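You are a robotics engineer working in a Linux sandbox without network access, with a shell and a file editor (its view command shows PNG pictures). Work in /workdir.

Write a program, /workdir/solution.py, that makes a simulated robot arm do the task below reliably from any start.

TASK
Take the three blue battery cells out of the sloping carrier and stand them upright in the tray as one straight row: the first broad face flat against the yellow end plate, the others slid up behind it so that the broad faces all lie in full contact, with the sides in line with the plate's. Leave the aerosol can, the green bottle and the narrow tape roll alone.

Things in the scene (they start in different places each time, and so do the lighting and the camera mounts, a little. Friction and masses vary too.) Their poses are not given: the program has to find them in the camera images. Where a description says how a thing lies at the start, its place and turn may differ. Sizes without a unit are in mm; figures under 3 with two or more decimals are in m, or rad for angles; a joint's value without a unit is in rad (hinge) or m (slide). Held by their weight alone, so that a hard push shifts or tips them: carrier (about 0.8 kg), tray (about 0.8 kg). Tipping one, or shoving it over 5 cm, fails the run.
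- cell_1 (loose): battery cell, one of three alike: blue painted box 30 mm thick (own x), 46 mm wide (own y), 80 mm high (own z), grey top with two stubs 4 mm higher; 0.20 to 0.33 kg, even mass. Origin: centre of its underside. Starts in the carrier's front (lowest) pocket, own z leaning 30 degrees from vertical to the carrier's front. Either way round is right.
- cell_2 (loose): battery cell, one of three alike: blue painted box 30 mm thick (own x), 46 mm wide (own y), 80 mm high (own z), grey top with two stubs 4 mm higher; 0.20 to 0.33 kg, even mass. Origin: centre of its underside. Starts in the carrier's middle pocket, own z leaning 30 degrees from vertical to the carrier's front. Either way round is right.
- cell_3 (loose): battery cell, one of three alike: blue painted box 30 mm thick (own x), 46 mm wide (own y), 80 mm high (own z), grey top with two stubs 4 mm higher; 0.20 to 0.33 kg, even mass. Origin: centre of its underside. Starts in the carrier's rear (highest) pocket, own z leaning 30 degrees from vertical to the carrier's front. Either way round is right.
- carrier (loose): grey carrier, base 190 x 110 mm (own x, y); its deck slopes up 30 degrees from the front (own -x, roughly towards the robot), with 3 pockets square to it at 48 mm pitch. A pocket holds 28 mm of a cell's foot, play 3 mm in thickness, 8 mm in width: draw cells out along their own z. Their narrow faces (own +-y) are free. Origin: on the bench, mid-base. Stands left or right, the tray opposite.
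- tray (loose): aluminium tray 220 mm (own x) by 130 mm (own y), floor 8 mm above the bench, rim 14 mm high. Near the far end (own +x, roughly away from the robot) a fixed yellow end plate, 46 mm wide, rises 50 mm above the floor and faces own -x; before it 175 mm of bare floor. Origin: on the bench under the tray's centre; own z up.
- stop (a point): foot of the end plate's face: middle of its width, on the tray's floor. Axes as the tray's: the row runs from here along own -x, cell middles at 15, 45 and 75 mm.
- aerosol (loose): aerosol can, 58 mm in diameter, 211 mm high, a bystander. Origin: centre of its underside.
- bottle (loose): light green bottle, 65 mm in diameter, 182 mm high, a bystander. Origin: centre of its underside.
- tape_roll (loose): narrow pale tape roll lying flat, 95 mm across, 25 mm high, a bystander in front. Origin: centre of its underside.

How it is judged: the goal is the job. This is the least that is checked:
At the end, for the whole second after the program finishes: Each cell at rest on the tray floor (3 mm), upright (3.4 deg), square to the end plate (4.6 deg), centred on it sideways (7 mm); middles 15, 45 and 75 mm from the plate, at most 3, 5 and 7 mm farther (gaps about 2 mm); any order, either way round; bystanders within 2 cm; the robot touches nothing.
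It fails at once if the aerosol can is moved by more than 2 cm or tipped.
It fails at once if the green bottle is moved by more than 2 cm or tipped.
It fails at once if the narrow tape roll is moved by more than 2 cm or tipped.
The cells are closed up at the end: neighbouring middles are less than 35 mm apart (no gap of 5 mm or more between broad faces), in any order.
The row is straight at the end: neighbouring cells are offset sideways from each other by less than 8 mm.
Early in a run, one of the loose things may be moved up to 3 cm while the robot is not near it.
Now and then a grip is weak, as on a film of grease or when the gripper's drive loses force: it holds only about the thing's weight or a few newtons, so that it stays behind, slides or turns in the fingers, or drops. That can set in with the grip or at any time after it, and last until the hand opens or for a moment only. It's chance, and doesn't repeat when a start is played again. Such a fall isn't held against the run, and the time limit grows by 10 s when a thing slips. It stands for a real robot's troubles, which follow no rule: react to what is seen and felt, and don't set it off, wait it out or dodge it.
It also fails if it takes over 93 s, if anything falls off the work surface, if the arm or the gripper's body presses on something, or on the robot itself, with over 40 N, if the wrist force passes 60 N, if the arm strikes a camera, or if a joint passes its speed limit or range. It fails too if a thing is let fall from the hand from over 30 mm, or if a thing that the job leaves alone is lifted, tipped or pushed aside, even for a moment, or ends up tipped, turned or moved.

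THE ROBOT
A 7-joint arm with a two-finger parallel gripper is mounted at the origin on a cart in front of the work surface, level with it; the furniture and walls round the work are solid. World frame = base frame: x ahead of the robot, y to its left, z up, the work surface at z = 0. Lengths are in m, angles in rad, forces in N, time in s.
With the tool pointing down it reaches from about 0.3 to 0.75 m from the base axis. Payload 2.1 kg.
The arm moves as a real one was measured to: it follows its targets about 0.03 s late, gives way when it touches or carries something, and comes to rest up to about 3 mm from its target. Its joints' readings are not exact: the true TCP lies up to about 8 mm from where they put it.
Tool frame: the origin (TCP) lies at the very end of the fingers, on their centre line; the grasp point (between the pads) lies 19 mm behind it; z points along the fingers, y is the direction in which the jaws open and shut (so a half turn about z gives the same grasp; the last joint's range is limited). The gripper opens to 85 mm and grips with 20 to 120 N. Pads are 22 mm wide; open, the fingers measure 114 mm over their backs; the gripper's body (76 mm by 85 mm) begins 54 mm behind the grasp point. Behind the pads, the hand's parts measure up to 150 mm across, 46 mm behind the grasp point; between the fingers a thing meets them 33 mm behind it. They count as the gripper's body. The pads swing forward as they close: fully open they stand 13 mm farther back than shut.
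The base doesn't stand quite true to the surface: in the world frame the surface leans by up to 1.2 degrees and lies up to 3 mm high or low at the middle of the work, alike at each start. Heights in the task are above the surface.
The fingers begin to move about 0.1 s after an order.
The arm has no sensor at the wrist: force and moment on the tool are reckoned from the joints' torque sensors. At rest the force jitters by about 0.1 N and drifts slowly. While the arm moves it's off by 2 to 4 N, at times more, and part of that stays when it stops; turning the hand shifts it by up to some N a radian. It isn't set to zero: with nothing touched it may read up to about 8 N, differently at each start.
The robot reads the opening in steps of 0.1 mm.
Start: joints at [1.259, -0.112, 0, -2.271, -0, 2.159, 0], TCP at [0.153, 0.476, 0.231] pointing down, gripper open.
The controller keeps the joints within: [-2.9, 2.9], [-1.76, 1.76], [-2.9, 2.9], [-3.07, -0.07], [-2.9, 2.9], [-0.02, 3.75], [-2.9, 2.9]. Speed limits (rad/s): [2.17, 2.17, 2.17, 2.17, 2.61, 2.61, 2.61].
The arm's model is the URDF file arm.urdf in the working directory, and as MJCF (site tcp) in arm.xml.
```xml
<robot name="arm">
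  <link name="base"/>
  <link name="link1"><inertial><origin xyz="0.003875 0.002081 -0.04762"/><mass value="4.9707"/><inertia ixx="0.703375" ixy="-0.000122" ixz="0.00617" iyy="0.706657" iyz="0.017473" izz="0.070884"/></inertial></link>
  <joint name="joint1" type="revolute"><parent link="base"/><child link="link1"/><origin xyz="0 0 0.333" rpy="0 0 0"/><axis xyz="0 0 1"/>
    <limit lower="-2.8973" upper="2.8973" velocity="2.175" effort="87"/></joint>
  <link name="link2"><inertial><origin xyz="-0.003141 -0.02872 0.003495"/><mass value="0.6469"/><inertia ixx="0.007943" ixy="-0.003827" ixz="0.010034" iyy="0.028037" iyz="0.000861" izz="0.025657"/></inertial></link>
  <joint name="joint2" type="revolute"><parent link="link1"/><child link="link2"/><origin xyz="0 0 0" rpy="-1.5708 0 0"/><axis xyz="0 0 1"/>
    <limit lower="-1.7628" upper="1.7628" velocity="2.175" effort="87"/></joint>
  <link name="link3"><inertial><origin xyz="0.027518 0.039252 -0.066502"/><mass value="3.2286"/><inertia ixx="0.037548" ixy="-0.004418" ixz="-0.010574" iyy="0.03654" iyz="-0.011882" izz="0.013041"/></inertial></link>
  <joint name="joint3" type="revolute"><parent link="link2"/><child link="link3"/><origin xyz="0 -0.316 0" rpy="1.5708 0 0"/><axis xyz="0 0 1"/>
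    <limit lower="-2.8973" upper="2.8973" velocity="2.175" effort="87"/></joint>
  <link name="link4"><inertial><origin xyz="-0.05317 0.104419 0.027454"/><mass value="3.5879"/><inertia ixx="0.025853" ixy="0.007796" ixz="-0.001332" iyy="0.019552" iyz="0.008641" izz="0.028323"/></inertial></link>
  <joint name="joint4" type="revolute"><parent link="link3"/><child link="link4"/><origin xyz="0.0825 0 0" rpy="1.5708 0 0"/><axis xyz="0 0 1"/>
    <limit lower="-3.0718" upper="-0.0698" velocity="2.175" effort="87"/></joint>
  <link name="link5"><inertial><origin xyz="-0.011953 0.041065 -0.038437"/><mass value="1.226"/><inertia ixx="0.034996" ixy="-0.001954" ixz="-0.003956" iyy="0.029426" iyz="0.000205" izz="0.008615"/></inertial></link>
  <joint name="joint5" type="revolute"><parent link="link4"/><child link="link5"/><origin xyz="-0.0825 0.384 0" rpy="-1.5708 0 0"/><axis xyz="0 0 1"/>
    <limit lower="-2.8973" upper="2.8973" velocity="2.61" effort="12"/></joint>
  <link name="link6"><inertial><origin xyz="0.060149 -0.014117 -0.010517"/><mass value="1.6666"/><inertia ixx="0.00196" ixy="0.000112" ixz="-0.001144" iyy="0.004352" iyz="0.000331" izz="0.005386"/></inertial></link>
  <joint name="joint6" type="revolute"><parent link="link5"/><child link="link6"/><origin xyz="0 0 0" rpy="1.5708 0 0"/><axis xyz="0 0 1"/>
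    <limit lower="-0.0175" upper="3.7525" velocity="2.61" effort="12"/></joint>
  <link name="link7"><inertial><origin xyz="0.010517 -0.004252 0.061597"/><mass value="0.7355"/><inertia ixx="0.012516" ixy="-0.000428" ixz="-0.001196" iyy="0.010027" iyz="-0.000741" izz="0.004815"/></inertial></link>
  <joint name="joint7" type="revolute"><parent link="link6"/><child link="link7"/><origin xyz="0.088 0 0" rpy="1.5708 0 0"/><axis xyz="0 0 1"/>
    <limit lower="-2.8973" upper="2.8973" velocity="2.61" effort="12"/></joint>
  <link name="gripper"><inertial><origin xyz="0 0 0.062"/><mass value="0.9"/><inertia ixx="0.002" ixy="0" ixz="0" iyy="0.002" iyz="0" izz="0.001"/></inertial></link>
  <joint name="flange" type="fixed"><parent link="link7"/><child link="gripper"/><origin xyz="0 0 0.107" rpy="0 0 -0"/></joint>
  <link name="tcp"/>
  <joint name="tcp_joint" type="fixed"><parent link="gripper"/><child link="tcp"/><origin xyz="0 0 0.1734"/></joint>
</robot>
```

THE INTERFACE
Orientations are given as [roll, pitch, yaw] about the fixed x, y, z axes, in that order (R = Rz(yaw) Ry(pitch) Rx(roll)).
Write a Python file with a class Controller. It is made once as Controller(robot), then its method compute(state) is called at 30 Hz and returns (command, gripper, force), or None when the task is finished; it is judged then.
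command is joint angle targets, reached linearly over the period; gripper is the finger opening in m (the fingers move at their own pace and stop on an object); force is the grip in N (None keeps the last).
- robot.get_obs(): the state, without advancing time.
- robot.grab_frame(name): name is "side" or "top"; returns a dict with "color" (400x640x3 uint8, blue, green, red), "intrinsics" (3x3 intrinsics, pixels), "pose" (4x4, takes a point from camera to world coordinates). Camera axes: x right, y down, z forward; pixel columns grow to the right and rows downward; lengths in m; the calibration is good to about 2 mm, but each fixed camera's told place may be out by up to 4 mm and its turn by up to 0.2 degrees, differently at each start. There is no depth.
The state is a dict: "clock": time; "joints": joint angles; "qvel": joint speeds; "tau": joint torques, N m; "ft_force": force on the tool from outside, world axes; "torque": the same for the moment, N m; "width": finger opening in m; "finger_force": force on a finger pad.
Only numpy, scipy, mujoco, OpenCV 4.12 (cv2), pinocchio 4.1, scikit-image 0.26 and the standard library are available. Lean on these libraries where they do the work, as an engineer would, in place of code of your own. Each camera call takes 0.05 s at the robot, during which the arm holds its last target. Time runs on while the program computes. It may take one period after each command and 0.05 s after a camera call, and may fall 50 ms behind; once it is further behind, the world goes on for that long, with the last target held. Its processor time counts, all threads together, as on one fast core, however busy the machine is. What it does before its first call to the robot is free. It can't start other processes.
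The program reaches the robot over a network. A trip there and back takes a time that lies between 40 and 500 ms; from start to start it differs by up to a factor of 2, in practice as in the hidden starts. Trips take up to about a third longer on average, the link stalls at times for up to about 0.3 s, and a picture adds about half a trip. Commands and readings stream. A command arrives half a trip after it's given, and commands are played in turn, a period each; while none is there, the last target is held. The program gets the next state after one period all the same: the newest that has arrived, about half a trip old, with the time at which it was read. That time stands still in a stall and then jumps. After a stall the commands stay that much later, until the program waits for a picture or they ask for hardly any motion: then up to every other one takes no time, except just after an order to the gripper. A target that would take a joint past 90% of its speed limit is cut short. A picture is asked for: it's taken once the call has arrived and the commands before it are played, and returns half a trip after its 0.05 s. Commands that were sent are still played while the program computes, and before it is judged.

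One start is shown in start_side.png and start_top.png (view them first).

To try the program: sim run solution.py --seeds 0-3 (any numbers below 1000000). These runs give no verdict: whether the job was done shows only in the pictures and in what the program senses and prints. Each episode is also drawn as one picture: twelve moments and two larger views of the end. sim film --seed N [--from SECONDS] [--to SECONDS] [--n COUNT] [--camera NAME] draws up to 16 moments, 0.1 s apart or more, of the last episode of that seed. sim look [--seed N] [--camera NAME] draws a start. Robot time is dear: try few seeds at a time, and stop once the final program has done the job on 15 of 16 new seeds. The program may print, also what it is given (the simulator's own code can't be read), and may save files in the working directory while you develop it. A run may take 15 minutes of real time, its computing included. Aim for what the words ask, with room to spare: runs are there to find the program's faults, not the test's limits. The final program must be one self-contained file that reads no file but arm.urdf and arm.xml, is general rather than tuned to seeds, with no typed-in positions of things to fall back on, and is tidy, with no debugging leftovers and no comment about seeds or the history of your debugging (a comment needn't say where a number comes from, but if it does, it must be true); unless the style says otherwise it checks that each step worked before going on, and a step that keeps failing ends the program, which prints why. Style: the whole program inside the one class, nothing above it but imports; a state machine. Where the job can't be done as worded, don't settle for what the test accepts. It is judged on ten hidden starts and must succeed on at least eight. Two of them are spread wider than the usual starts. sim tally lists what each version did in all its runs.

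View /workdir/start_side.png

View /workdir/start_top.png

```bash
cd /workdir; ls -la; cat arm.xml; sim --help; sim run --help; sim look --help; sim film --help; nproc; python -V
```

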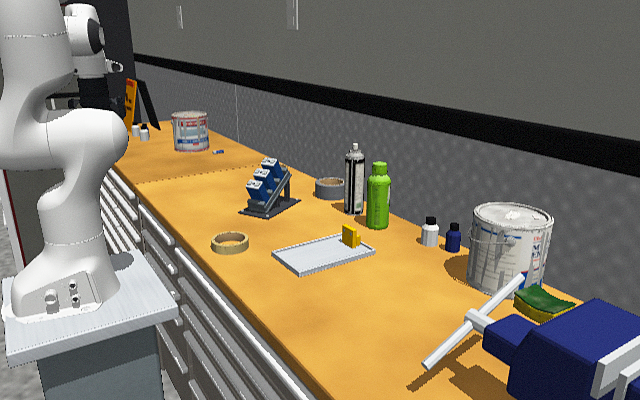

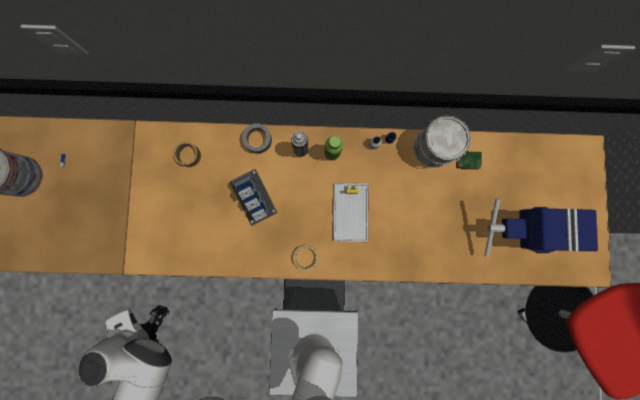

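```text
total 828
drwxr-xr-x  3 agent agent   4096 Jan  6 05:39 .
drwxr-xr-x 23 root  root    4096 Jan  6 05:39 ..
-rw-r--r--  1 agent agent   3563 Jan  1  1970 arm.urdf
-rw-r--r--  1 agent agent   2533 Jan  1  1970 arm.xml
drwxr-xr-x  2 agent agent   4096 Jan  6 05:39 pics
-rw-r--r--  1 agent agent 479845 Jan  1  1970 start_side.png
-rw-r--r--  1 agent agent 343770 Jan  1  1970 start_top.png
<mujoco model="arm">
  <compiler angle="radian" eulerseq="XYZ"/>
  <worldbody>
    <body name="link1" pos="0 0 0.333" euler="0 0 0">
      <joint name="joint1" axis="0 0 1" range="-2.8973 2.8973" armature="0.123"/>
      <inertial pos="0.003875 0.002081 -0.04762" mass="4.9707" fullinertia="0.703375 0.706657 0.070884 -0.000122 0.00617 0.017473"/>
      <body name="link2" pos="0 0 0" euler="-1.5708 0 0">
        <joint name="joint2" axis="0 0 1" range="-1.7628 1.7628" armature="0.0255"/>
        <inertial pos="-0.003141 -0.02872 0.003495" mass="0.6469" fullinertia="0.007943 0.028037 0.025657 -0.003827 0.010034 0.000861"/>
        <body name="link3" pos="0 -0.316 0" euler="1.5708 0 0">
          <joint name="joint3" axis="0 0 1" range="-2.8973 2.8973" armature="0.111"/>
          <inertial pos="0.027518 0.039252 -0.066502" mass="3.2286" fullinertia="0.037548 0.03654 0.013041 -0.004418 -0.010574 -0.011882"/>
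          <body name="link4" pos="0.0825 0 0" euler="1.5708 0 0">
            <joint name="joint4" axis="0 0 1" range="-3.0718 -0.0698" armature="0.152"/>
            <inertial pos="-0.05317 0.104419 0.027454" mass="3.5879" fullinertia="0.025853 0.019552 0.028323 0.007796 -0.001332 0.008641"/>
            <body name="link5" pos="-0.0825 0.384 0" euler="-1.5708 0 0">
              <joint name="joint5" axis="0 0 1" range="-2.8973 2.8973" armature="0.0913"/>
              <inertial pos="-0.011953 0.041065 -0.038437" mass="1.226" fullinertia="0.034996 0.029426 0.008615 -0.001954 -0.003956 0.000205"/>
              <body name="link6" pos="0 0 0" euler="1.5708 0 0">
                <joint name="joint6" axis="0 0 1" range="-0.0175 3.7525" armature="0.111"/>
                <inertial pos="0.060149 -0.014117 -0.010517" mass="1.6666" fullinertia="0.00196 0.004352 0.005386 0.000112 -0.001144 0.000331"/>
                <body name="link7" pos="0.088 0 0" euler="1.5708 0 0">
                  <joint name="joint7" axis="0 0 1" range="-2.8973 2.8973" armature="0.0353"/>
                  <inertial pos="0.010517 -0.004252 0.061597" mass="0.7355" fullinertia="0.012516 0.010027 0.004815 -0.000428 -0.001196 -0.000741"/>
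                  <body name="gripper" pos="0 0 0.107" euler="0 0 -0">
                    <inertial pos="0 0 0.062" mass="0.9" diaginertia="0.002 0.002 0.001"/>
                    <site name="tcp" pos="0 0 0.1734"/>
                  </body>
                </body>
              </body>
            </body>
          </body>
        </body>
      </body>
    </body>
  </worldbody>
</mujoco>usage: sim [-h] {run,look,film,tally} ...

positional arguments:
  {run,look,film,tally}

options:
  -h, --help            show this help message and exit
usage: sim run [-h] [--seeds SEEDS] [--film] program

positional arguments:
  program

options:
  -h, --help     show this help message and exit
  --seeds SEEDS
  --film
usage: sim look [-h] [--seed SEED] [--camera CAMERA]

options:
  -h, --help       show this help message and exit
  --seed SEED
  --camera CAMERA
usage: sim film [-h] [--seed SEED] [--from START] [--to STOP] [--n N]
                [--camera CAMERA]

options:
  -h, --help       show this help message and exit
  --seed SEED
  --from START
  --to STOP
  --n N
  --camera CAMERA
4
Python 3.13.15
```

```bash
cd /workdir; mkdir -p data; cat > cap.py <<'E'
import numpy as np, pickle, time, os
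class Controller:
    def __init__(s, robot):
        s.r=robot
    def compute(s, st):
        d={}
        for n in ("top","side"):
            d[n]=s.r.grab_frame(n); print(n, s.r.get_obs()["clock"])
        d["top2"]=s.r.grab_frame("top")
        d["st"]=st
        k=len(os.listdir("/workdir/data"))
        pickle.dump(d,open("/workdir/data/c%d_%d.pkl"%(time.time()*1000,os.getpid()),"wb"))
        print(st)
        for n in ("top","side"): print(d[n]["intrinsics"], d[n]["pose"])
        return None
E
time sim run cap.py --seeds 0-1; ls data pics; time sim look --seed 2; ls pics
```

```text
seed 0: ran (1.69 s)
  peaks (forces smoothed over 0.04 s; joint_speed as a share of its limit): {'wrist_N': 0.03, 'joint_speed': 0.0}
  printed:
    top 0.1
    side 0.225
    {'clock': 0.0, 'joints': array([ 1.25899875e+00, -1.12581715e-01,  2.88484790e-06, -2.27306866e+00,
           -4.69964211e-05,  2.15866321e+00,  2.30104813e-06]), 'qvel': array([-6.04302193e-04,  1.14028418e-05, -8.17111591e-04, -2.14557367e-04,
            2.10132841e-04,  3.86019767e-04,  1.64248341e-04]), 'tau': array([  0.5304811 , -27.47033248,   0.37150098,  23.79740255,
             0.88631764,   2.36972   ,  -0.18847702]), 'ft_force': array([ 2.11368758,  2.03520929, -3.27965254]), 'torque': array([ 0.27037863, -0.49505465, -0.13363181]), 'finger_force': 0.0, 'width': 0.08544500000000001}
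    [[366.98655881   0.         318.34057716]
     [  0.         366.98655881 193.10283479]
     [  0.           0.           1.        ]] [[ 0.00417536 -0.99764036  0.06852936  0.49417601]
     [-0.99994255 -0.00484192 -0.00956338  0.03219056]
     [ 0.00987263 -0.06848549 -0.99760326  1.38766932]
     [ 0.          0.          0.          1.        ]]
    [[490.4585566    0.         312.51712235]
     [  0.         490.4585566  201.99806258]
     [  0.           0.           1.        ]] [[ 0.83215617 -0.21266791  0.51214107 -0.10317452]
     [-0.55388699 -0.27390492  0.78624761 -1.04067615]
     [-0.02693168 -0.93794907 -0.34572566  0.53314026]
     [ 0.          0.          0.          1.        ]]
seed 1: ran (1.64 s)
  peaks (forces smoothed over 0.04 s; joint_speed as a share of its limit): {'wrist_N': 0.03, 'joint_speed': 0.0}
  printed:
    top 0.1
    side 0.2
    {'clock': 0.0, 'joints': array([ 1.25900039e+00, -1.12580207e-01,  5.90152642e-07, -2.27307030e+00,
           -4.65316079e-05,  2.15866756e+00, -9.51260063e-07]), 'qvel': array([-5.12685789e-04,  2.44075708e-04,  3.78202349e-04,  3.27440792e-04,
            2.88776980e-04, -8.95409000e-05,  3.43741577e-04]), 'tau': array([  0.2468964 , -26.40449574,   0.13572578,  24.7922473 ,
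             0.55469302,   3.36825115,  -0.19795484]), 'ft_force': array([-0.2570154 , -3.38566033, -0.88470206]), 'torque': array([-0.1498223 ,  0.04343731, -0.13979594]), 'finger_force': 0.0, 'width': 0.08544500000000001}
    [[366.98655881   0.         318.34057716]
     [  0.         366.98655881 193.10283479]
     [  0.           0.           1.        ]] [[-0.019223   -0.99885664  0.04377076  0.49638864]
     [-0.99970057  0.0185394  -0.01597037  0.02072174]
     [ 0.01514063 -0.04406465 -0.99891394  1.38483765]
     [ 0.          0.          0.          1.        ]]
    [[490.4585566    0.         312.51712235]
     [  0.         490.4585566  201.99806258]
     [  0.           0.           1.        ]] [[ 0.83814984 -0.21772912  0.50009886 -0.08535195]
     [-0.54521357 -0.30801564  0.77965924 -1.03529129]
     [-0.01571625 -0.92613195 -0.37687213  0.55583025]
     [ 0.          0.          0.          1.        ]]
2 run
data:
c1799214002529_906.pkl
c1799214002574_908.pkl

pics:
picture: /workdir/pics/look_1.png
look_1.png

real	0m8.934s
user	0m0.042s
sys	0m0.010s

real	0m3.885s
user	0m0.039s
sys	0m0.012s
```

```bash
cd /workdir; rm data/*; cat > cap.py <<'E'
import numpy as np, pickle, time, os
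class Controller:
    def __init__(s, robot):
        s.r=robot
    def compute(s, st):
        d={}
        for n in ("top","side"):
            d[n]=s.r.grab_frame(n)
        d["top2"]=s.r.grab_frame("top")
        d["st"]=st
        f="/workdir/data/c%d_%d.pkl"%(time.time()*1000,os.getpid())
        pickle.dump(d,open(f,"wb"))
        print("FILE",f,s.r.get_obs()["clock"])
        return None
E
sim run cap.py --seeds 0-15 > log.txt; awk '/^seed/{s=$2; sub(":","",s)} /FILE/{print s,$3; system("mv "$2" data/s"s".pkl")}' log.txt
cat > mont.py <<'E'
import pickle,cv2,numpy as np
for cam,(x0,x1,y0,y1) in dict(top=(200,440,110,290),side=(180,480,110,335)).items():
    ims=[cv2.resize(pickle.load(open(f"data/s{i}.pkl","rb"))[cam]["color"][y0:y1,x0:x1],(480,360),interpolation=cv2.INTER_CUBIC) for i in range(16)]
    cv2.imwrite(f"m_{cam}.png",np.vstack([np.hstack(ims[i*4:i*4+4]) for i in range(4)]))
E
python mont.py
```

View /workdir/m_top.png

View /workdir/m_side.png

```text
0 0.3667
1 0.325
2 0.3167
3 0.3167
4 0.325
5 0.375
6 0.375
7 0.4
8 0.325
9 0.3417
10 0.3583
11 0.3333
12 0.3333
13 0.3167
14 0.3167
15 0.4167
```

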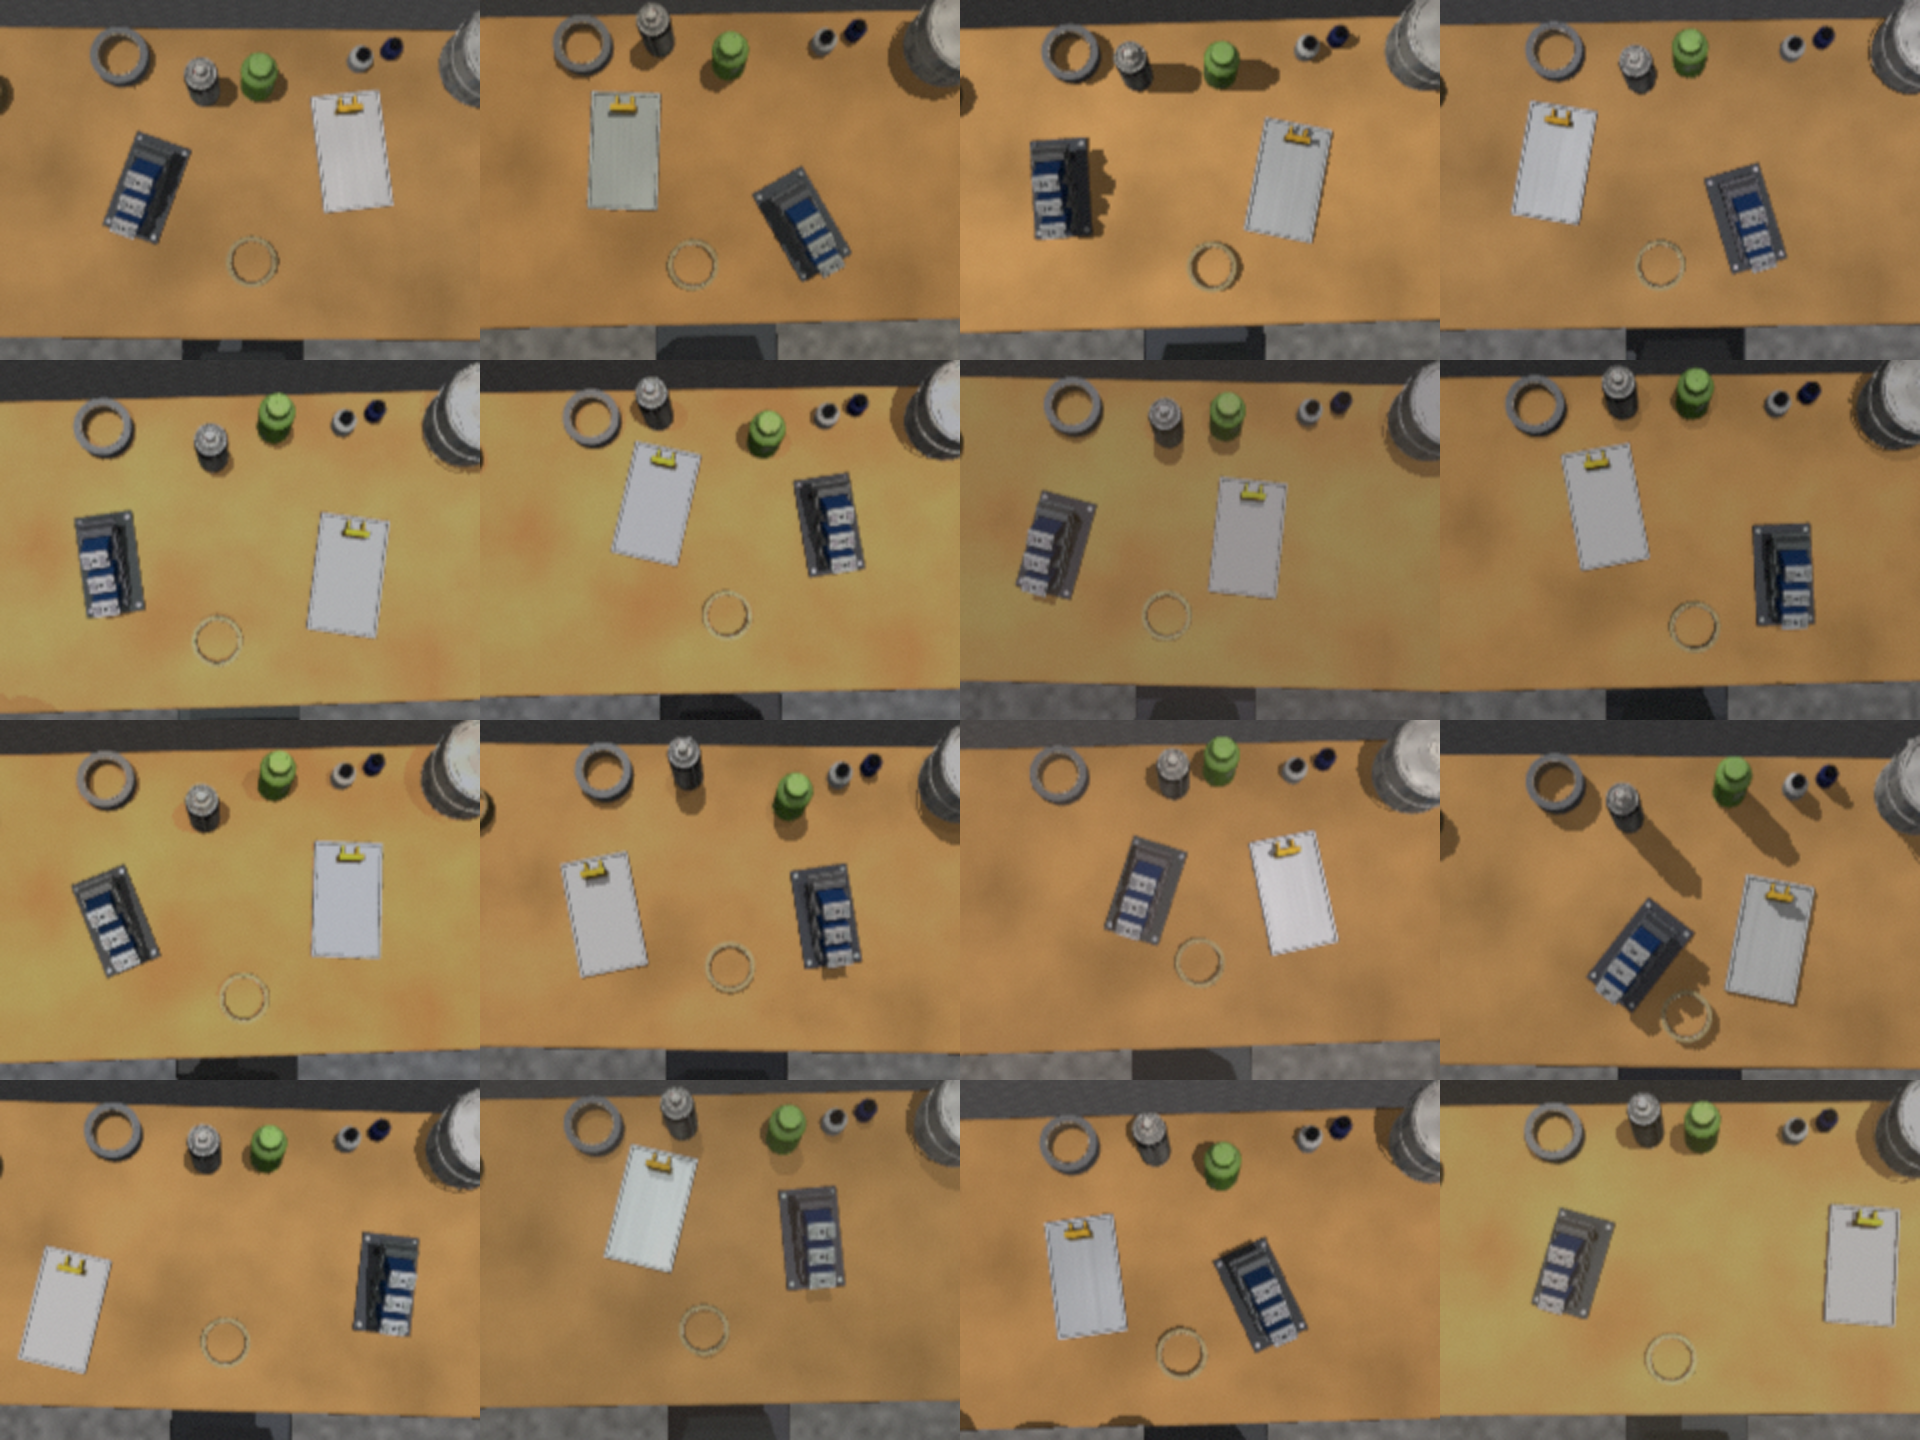

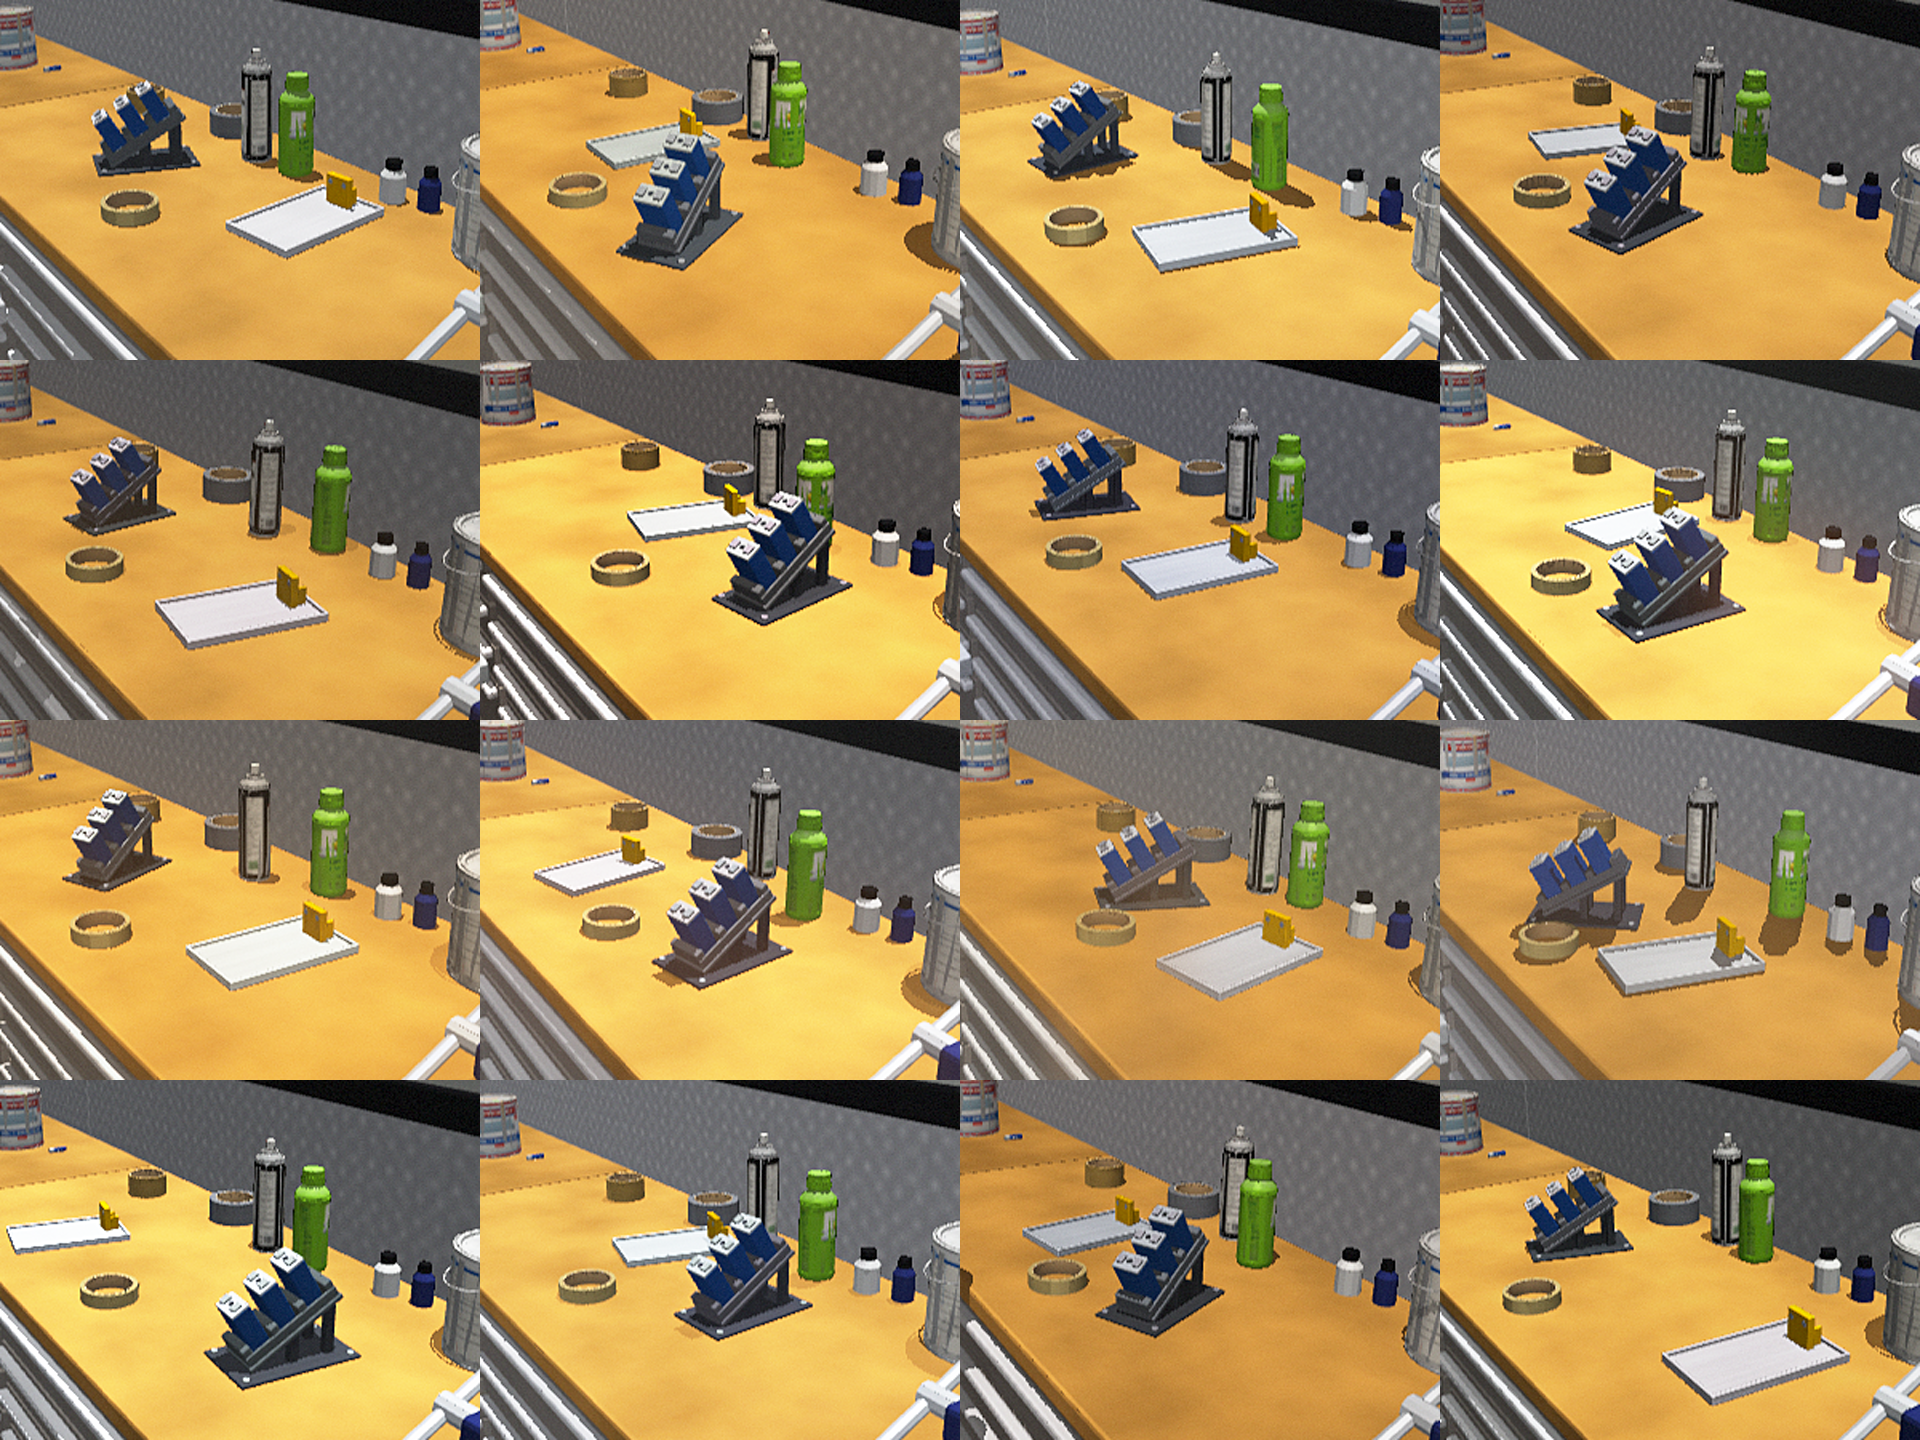

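```bash
cd /workdir; cat > z.py <<'E'
import pickle,cv2,numpy as np
def crop(s,cam,cx,cy,r=45):
    im=pickle.load(open(f"data/s{s}.pkl","rb"))[cam]["color"]
    return cv2.resize(im[cy-r:cy+r,cx-r:cx+r],(630,630),interpolation=cv2.INTER_CUBIC)
a=[crop(12,"side",357,260,55),crop(5,"side",368,235,55),crop(0,"side",272,190),crop(12,"top",394,213,35),crop(0,"top",373,186,40),crop(15,"side",385,280,60)]
cv2.imwrite("z.png",np.vstack([np.hstack(a[:3]),np.hstack(a[3:])]))
E
python z.py
```

View /workdir/z.png

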